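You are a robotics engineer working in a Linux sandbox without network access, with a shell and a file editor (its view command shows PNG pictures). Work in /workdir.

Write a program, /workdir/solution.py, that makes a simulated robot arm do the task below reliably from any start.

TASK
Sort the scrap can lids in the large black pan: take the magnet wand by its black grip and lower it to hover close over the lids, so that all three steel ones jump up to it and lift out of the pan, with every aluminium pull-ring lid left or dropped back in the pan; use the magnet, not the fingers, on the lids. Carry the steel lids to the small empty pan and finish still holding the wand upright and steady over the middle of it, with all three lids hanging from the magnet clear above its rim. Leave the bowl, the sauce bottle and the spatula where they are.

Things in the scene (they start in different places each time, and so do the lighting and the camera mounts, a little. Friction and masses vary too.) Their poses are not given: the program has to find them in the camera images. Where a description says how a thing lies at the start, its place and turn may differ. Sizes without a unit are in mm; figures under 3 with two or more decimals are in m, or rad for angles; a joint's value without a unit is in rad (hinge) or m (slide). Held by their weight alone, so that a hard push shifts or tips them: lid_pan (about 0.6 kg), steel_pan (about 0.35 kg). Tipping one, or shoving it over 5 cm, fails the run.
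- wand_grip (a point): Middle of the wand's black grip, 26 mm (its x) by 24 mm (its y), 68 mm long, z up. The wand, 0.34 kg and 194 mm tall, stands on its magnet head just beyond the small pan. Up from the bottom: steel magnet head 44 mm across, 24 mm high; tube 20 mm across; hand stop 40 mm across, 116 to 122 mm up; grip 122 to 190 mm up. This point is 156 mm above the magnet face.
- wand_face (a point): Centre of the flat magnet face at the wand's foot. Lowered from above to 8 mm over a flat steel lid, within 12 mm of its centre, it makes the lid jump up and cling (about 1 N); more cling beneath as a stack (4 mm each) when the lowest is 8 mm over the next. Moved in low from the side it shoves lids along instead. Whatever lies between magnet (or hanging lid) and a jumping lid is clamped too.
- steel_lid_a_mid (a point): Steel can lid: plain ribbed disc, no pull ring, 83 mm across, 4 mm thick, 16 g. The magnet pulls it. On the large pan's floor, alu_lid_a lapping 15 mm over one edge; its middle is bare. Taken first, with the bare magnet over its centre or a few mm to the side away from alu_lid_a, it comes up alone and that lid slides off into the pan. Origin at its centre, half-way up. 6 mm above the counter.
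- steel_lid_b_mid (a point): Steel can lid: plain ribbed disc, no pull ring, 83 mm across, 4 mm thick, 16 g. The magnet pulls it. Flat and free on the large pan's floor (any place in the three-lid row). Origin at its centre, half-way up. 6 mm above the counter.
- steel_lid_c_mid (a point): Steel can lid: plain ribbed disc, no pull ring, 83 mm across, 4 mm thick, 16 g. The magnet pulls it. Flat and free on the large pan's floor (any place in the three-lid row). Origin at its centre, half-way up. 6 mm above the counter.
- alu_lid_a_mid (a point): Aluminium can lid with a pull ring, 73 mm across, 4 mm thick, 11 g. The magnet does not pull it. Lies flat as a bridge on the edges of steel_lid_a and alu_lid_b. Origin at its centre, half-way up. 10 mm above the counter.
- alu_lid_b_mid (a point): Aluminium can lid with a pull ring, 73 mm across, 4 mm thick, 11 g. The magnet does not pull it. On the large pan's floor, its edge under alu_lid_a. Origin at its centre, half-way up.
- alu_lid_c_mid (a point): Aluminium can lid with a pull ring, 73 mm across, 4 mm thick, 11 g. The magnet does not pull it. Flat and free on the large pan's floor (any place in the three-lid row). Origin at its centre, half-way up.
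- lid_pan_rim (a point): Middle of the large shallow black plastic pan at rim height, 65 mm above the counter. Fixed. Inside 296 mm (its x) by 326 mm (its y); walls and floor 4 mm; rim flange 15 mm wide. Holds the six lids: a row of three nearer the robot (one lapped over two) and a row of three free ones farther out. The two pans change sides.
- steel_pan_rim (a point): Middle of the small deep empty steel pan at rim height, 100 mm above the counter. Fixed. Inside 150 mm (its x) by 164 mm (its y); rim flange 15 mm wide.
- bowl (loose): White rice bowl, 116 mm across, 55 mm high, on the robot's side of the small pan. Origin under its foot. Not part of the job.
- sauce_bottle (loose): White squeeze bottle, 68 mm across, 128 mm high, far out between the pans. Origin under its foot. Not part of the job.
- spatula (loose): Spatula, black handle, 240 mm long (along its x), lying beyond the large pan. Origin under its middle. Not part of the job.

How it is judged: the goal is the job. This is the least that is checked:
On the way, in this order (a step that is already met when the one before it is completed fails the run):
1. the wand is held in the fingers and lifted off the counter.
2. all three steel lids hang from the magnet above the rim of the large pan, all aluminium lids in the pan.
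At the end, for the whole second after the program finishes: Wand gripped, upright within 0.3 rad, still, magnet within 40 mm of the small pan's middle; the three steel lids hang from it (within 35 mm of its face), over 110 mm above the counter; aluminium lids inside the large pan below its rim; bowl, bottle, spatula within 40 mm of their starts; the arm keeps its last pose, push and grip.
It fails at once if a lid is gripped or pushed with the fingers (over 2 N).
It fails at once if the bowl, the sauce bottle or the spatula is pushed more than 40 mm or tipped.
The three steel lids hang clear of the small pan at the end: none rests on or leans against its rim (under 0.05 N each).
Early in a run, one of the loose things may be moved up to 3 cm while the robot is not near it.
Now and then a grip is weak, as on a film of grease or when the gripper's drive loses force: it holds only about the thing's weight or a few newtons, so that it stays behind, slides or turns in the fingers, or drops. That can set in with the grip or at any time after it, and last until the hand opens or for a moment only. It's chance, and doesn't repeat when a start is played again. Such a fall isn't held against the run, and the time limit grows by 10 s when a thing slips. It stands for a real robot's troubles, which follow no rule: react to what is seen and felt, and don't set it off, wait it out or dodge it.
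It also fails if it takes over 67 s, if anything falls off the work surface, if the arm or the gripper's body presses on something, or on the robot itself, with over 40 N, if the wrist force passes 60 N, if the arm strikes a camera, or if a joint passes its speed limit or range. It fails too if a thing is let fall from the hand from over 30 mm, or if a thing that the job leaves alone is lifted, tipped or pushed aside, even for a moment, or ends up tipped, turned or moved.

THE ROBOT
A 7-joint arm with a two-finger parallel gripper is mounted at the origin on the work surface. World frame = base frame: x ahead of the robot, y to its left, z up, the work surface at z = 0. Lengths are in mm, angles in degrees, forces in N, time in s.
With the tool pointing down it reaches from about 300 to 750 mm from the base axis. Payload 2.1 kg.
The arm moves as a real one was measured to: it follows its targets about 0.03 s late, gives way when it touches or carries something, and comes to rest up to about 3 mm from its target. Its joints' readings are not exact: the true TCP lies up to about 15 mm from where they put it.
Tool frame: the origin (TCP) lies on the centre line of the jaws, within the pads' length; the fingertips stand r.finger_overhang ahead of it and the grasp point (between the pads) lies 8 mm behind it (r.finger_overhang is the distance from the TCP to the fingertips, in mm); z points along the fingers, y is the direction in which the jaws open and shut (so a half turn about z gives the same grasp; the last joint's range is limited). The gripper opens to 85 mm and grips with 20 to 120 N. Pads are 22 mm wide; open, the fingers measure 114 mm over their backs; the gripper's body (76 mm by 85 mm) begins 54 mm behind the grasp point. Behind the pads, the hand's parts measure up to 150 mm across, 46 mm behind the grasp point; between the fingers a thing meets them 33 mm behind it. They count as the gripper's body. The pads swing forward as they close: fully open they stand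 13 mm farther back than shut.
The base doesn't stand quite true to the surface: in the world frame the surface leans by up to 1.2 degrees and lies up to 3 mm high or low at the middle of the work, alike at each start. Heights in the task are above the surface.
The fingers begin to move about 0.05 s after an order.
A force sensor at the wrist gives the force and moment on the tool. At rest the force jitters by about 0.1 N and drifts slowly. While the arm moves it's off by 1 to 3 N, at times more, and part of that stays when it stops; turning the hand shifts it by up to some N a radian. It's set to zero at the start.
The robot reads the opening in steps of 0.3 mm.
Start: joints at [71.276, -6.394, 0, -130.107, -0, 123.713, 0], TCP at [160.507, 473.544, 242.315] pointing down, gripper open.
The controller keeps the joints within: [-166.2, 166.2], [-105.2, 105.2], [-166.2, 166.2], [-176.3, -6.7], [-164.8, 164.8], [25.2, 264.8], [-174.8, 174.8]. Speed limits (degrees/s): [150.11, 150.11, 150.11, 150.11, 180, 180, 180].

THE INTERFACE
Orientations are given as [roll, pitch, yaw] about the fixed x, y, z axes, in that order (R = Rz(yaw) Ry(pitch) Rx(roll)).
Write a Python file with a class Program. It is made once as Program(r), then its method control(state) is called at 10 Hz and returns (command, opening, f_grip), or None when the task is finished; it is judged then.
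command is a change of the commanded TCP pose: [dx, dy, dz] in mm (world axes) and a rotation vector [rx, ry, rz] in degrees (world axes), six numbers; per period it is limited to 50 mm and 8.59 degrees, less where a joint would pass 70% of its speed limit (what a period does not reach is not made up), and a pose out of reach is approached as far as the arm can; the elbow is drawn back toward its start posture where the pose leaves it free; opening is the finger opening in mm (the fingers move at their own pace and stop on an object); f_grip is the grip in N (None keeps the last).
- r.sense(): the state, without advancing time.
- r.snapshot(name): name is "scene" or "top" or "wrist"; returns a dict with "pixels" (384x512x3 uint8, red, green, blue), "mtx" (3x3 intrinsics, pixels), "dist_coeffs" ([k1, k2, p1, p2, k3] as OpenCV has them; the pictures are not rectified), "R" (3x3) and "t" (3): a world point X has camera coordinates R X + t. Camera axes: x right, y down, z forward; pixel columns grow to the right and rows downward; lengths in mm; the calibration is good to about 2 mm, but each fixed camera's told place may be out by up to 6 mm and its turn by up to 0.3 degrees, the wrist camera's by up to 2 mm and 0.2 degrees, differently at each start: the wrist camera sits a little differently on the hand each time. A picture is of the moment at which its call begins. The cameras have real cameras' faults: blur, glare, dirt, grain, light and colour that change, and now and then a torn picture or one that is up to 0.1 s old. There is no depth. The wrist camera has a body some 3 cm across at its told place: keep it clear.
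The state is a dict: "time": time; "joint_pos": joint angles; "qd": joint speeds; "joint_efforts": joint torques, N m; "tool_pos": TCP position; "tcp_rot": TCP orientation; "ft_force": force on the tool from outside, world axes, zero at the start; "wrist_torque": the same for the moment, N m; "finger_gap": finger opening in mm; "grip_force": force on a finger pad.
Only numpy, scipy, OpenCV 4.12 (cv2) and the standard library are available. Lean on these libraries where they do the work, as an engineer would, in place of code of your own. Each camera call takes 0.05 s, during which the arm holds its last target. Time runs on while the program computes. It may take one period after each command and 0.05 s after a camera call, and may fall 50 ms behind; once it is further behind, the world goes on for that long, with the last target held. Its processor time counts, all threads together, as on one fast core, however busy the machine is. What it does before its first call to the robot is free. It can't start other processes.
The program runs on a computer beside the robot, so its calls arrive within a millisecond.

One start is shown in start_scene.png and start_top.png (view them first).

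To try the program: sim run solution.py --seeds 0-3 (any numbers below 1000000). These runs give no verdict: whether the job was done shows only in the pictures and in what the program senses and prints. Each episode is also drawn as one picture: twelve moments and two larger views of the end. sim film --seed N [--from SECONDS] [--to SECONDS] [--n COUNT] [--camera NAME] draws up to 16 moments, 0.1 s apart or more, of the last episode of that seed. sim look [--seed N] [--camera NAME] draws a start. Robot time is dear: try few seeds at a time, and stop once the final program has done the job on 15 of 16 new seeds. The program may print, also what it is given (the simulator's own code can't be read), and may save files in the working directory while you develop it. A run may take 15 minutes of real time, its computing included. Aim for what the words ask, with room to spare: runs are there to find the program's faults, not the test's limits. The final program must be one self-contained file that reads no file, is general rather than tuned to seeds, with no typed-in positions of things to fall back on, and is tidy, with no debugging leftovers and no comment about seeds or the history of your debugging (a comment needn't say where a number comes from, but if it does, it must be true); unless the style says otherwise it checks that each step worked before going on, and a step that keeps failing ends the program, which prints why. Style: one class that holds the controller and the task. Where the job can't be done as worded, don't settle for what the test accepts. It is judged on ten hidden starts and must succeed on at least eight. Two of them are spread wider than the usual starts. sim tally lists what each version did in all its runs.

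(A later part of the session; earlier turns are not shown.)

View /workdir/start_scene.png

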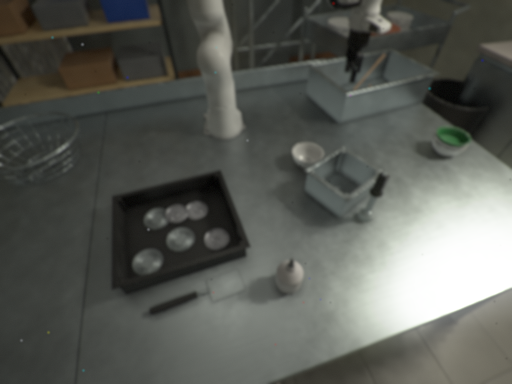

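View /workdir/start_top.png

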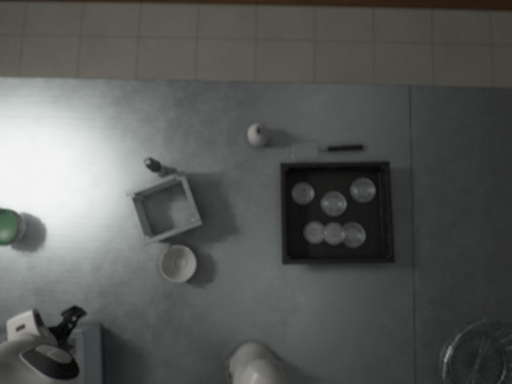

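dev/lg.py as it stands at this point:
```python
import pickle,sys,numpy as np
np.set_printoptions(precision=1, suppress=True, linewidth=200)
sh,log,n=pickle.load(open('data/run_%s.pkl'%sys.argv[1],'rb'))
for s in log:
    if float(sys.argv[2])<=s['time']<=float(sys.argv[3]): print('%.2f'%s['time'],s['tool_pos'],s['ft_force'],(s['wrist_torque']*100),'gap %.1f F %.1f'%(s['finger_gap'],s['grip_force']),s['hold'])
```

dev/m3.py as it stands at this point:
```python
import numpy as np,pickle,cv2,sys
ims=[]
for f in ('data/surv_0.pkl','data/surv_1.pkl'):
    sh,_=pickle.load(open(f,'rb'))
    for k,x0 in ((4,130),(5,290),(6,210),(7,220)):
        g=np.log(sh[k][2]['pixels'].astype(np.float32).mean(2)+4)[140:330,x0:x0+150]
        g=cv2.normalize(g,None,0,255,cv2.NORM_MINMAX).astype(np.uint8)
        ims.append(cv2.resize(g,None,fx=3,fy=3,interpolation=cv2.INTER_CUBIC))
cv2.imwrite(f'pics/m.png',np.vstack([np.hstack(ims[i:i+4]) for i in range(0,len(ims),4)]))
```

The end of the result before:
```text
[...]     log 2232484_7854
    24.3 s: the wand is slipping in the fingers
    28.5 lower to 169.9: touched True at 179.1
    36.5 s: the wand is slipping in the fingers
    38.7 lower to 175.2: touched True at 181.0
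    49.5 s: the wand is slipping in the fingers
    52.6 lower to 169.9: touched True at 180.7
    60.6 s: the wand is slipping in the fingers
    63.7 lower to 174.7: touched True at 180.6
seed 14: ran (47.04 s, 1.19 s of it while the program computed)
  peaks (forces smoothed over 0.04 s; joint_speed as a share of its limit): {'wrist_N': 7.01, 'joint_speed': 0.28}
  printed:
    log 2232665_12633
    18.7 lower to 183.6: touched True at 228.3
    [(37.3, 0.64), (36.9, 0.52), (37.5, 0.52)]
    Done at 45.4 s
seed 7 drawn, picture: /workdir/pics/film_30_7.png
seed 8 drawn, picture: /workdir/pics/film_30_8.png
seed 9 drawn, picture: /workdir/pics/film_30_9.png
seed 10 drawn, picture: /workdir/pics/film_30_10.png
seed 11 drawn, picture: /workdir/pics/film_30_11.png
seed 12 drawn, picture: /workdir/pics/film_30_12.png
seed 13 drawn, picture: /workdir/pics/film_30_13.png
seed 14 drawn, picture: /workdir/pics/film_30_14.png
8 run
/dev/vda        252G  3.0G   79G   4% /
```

```bash
cd /workdir; for n in 2231779_22994; do cut -c1-200 data/run_$n.txt | sed -n '12,90p'; done; echo; grep -E "^(1[5-9]|2[0-4])\." data/run_2232665_12633.txt | grep -v "r[78]\.[0-9] s"; python3 dev/lg.py 2232665_12633 17.2 19.4; cat > dev/ld.py <<'E'
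import pickle,glob,cv2,numpy as np
def shots(n): return sum([pickle.load(open(f,'rb'))[0] for f in sorted(glob.glob('data/run_%s_*.shots'%n))],[])
def show(sel,cols=4,crop=None,f=1):
    ims=[]
    for x in sel:
        im=x[2]['pixels'][:,:,::-1].astype(float)
        if crop: im=im[crop[0]:crop[1],crop[2]:crop[3]]
        im=(255*(im/np.percentile(im,99)).clip(0,1)**.6).astype(np.uint8); im=cv2.resize(im,None,fx=f,fy=f,interpolation=cv2.INTER_CUBIC)
        cv2.putText(im,'%s %.1f'%(x[0],x[1]['time']),(5,20),0,0.6,(0,255,255),2); ims.append(im)
    while len(ims)%cols: ims.append(ims[0]*0)
    cv2.imwrite('pics/m.png',np.vstack([np.hstack(ims[i:i+cols]) for i in range(0,len(ims),cols)]))
E
python3 - <<'E'
import sys; sys.path.insert(0,'dev')
from ld import *
sh=shots('2231779_22994')
sel=[x for x in sh if x[0]=='w_cap_shift'][:12]+[x for x in sh if x[1]['time']>29][::6][:8]
show(sel,4)
E
```

View /workdir/pics/m.png

```text
7.7 find_discs [ 656.7 -221.5] r8.0 s0.75 | [ 691.1 -263.7] r6.0 s0.43 | [ 631.  -189.2] r6.6 s0.42
7.7 find_discs [ 656.3 -220.3] r8.0 s0.72
7.7 triangulate [ 655.5 -220.5  197.1] 0.34
7.7 grip_yaw 9
8.8 find_discs [ 655.  -219.6] r7.9 s0.72
10.8 find_discs [ 655.3 -218.4] r7.9 s0.61
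11.6 find_discs [ 655.3 -218.4] r7.9 s0.61
12.8 find_discs [ 666.1 -207.9] r5.1 s0.61
12.8 find_discs [ 655.4 -218.4] r7.9 s0.61
16.1 find_discs [ 655.4 -218.4] r7.8 s0.77
16.1 find_discs [593.5 129.6] r42.1 s0.69 | [440.3 223.5] r37.4 s0.68 | [443.3 160.7] r42.0 s0.66 | [633.7 341. ] r32.2 s0.64 | [575.8 228.6] r41.4 s0.51 | [437.9 285.9] r38.4 s0.51
16.1 find_discs [ 655.4 -218.3] r7.8 s0.77
17.6 find_discs [ 655.4 -218.4] r7.8 s0.65
19.6 lower to 180.9: touched False at 180.6
20.8 find_discs [ 655.3 -218.5] r7.8 s0.65
22.0 find_discs [ 655.4 -218.4] r7.8 s0.77
22.0 find_discs [593.2 129.7] r42.1 s0.71 | [634.9 341.3] r32.2 s0.62 | [576. 229.] r41.4 s0.51 | [440.3 234.5] r37.0 s0.50
22.0 find_discs [ 655.4 -218.4] r7.8 s0.77
24.0 find_discs [ 666.2 -207.9] r5.2 s0.60
24.0 find_discs [ 666.2 -207.7] r5.0 s0.60
25.1 find_discs [ 666.2 -207.8] r5.2 s0.69
28.0 lower to 168.7: touched True at 177.5
31.3 find_discs [572.4 228.7] r7.8 s0.80 | [576.3 231.4] r7.7 s0.44
31.3 find_discs [573.1 227.7] r8.0 s0.78 | [575.  232.4] r9.0 s0.52 | [569.5 231.2] r9.4 s0.45 | [577.5 222.3] r6.7 s0.44 | [601.8 213. ] r6.8 s0.43
31.3 triangulate [571.8 227.8 207.9] 0.17
31.3 grip_yaw 42
32.3 find_discs [570.9 228.1] r7.8 s0.79
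37.6 find_discs [570.5 227.7] r7.7 s0.80 | [574.9 229.7] r7.0 s0.44
37.6 find_discs [570.7 228. ] r7.9 s0.78 | [572.6 232.1] r8.9 s0.51 | [566.8 231.6] r9.1 s0.43 | [573.1 224. ] r8.4 s0.43
37.6 triangulate [570.8 227.9 207.1] 0.15
37.6 grip_yaw 39
38.5 find_discs [569.8 229. ] r7.8 s0.81
43.7 find_discs [569.  227.9] r7.8 s0.80 | [572.7 230.8] r7.7 s0.43
43.7 find_discs [569.3 228. ] r8.0 s0.79 | [570.8 231.3] r9.8 s0.52 | [573.9 222.9] r6.7 s0.44 | [565.2 231.8] r8.7 s0.42
43.7 triangulate [569.1 227.9 207.3] 0.17
43.7 grip_yaw 3
44.7 find_discs [568.6 227.8] r7.9 s0.76
46.6 find_discs [568.  228.6] r7.9 s0.58
47.5 find_discs [580.7 237.8] r5.4 s0.69
47.5 find_discs [580.7 237.8] r5.4 s0.69
48.5 lower to 177.3: touched False at 177.0
51.8 find_discs [566.4 228.4] r7.9 s0.80 | [571.  230.4] r7.0 s0.40
51.8 find_discs [566.9 228.5] r8.0 s0.78 | [568.4 232.4] r9.0 s0.51 | [563.1 232.1] r9.0 s0.42 | [570.6 223. ] r7.1 s0.40
51.8 triangulate [566.6 228.4 207.6] 0.22
51.8 grip_yaw 36
52.8 find_discs [565.9 228.8] r7.8 s0.80

16.5 find_discs [ 564.2 -317.1] r37.4 s0.76 | [ 430.3 -229.7] r37.8 s0.69 | [ 434.4 -293.3] r42.3 s0.61 | [ 613.1 -104.7] r32.0 s0.57 | [ 534.5 -207.9] r40.9 s0.56 | [ 425.4 -166.1] r37.4 s0.48
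18.7 lower to 183.6: touched True at 228.3
21.0 find_discs [ 563.9 -317.9] r37.3 s0.76 | [ 430.8 -230.9] r37.6 s0.72 | [ 436.7 -299.8] r42.3 s0.63 | [ 533.9 -208.4] r41.2 s0.56 | [ 613.4 -105. ] r32.2 s0.56 | [ 425.2 -167.1] r37.7 s0.48
24.6 lower to 180.6: touched False at 179.6
17.28 [ 425.7 -240.9  286.1] [-0.7  0.4 -4.1] [-2.7 -3.5  0.4] gap 23.2 F 78.6 True
17.38 [ 429.1 -266.4  285.7] [-0.   0.3 -4.2] [-11.6  -3.9  -0.5] gap 23.2 F 78.6 True
17.48 [ 432.  -285.6  285.4] [ 0.2 -1.2 -4.3] [-18.8  -7.4  -0.5] gap 23.2 F 78.6 True
17.58 [ 433.6 -296.   285.4] [-0.5 -1.1 -4.4] [-18.7  -5.6   0.9] gap 23.2 F 78.6 True
17.68 [ 434.2 -298.4  285.9] [-0.3 -0.1 -3.7] [-11.6  -3.9   0.7] gap 23.2 F 78.6 True
17.78 [ 434.7 -297.1  286. ] [-0.2  0.7 -4.3] [ 2.7 -2.4  0.6] gap 23.2 F 78.6 True
17.88 [ 434.9 -296.7  286.1] [-0.4  0.5 -4.2] [ 2.2 -8.5  0.2] gap 23.2 F 78.6 True
17.98 [ 434.5 -297.4  286.2] [-0.4  0.2 -3.9] [-2.4 -0.8  0.4] gap 23.2 F 78.6 True
18.13 [ 434.5 -297.2  286.2] [-0.   0.3 -4. ] [-1.8 -4.6 -0.2] gap 23.2 F 78.6 True
18.23 [ 434.1 -296.5  285.2] [ 0.   0.3 -3.5] [ 2.1 -5.  -0.1] gap 23.2 F 78.6 True
18.33 [ 433.3 -296.2  280.8] [-0.6  0.3 -3.4] [ 1.3 -0.8  0.3] gap 23.2 F 78.6 True
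18.43 [ 433.3 -296.5  271.3] [-0.2 -0.  -3.5] [-2.9 -5.  -0. ] gap 23.2 F 78.6 True
18.53 [ 433.4 -296.4  258. ] [ 0.   0.4 -3.7] [-0.7 -4.1 -1. ] gap 23.2 F 78.6 True
18.63 [ 433.4 -296.3  243.2] [-0.3  1.1 -3.7] [-0.6 -5.  -0.7] gap 23.2 F 78.6 True
18.73 [ 433.3 -296.3  228.3] [-1.1  0.6  2.1] [ 3.1 11.   0.7] gap 23.2 F 79.5 True
18.83 [ 433.9 -296.6  220.5] [-0.6  0.2 -5.7] [-0.1 19.6  0.5] gap 23.2 F 78.9 True
18.93 [ 434.8 -297.2  222.9] [ 0.1  0.1 -4.2] [-3.1 -8.6 -0.3] gap 23.2 F 78.8 True
19.03 [ 434.7 -297.1  225. ] [-0.1  0.2 -3.4] [  1.  -12.7  -0.1] gap 23.2 F 78.8 True
19.13 [ 434.7 -297.   225.1] [-0.1  0.1 -3.9] [-7.1 -7.5  0.3] gap 23.2 F 78.8 True
19.23 [ 434.8 -297.1  227.6] [-0.2  0.2 -6. ] [-0.4 -0.1 -0.4] gap 23.2 F 78.8 True
19.33 [ 435.5 -297.2  239. ] [-0.  -0.1 -6.1] [-1.9 -3.6  0.1] gap 23.2 F 78.8 True
```

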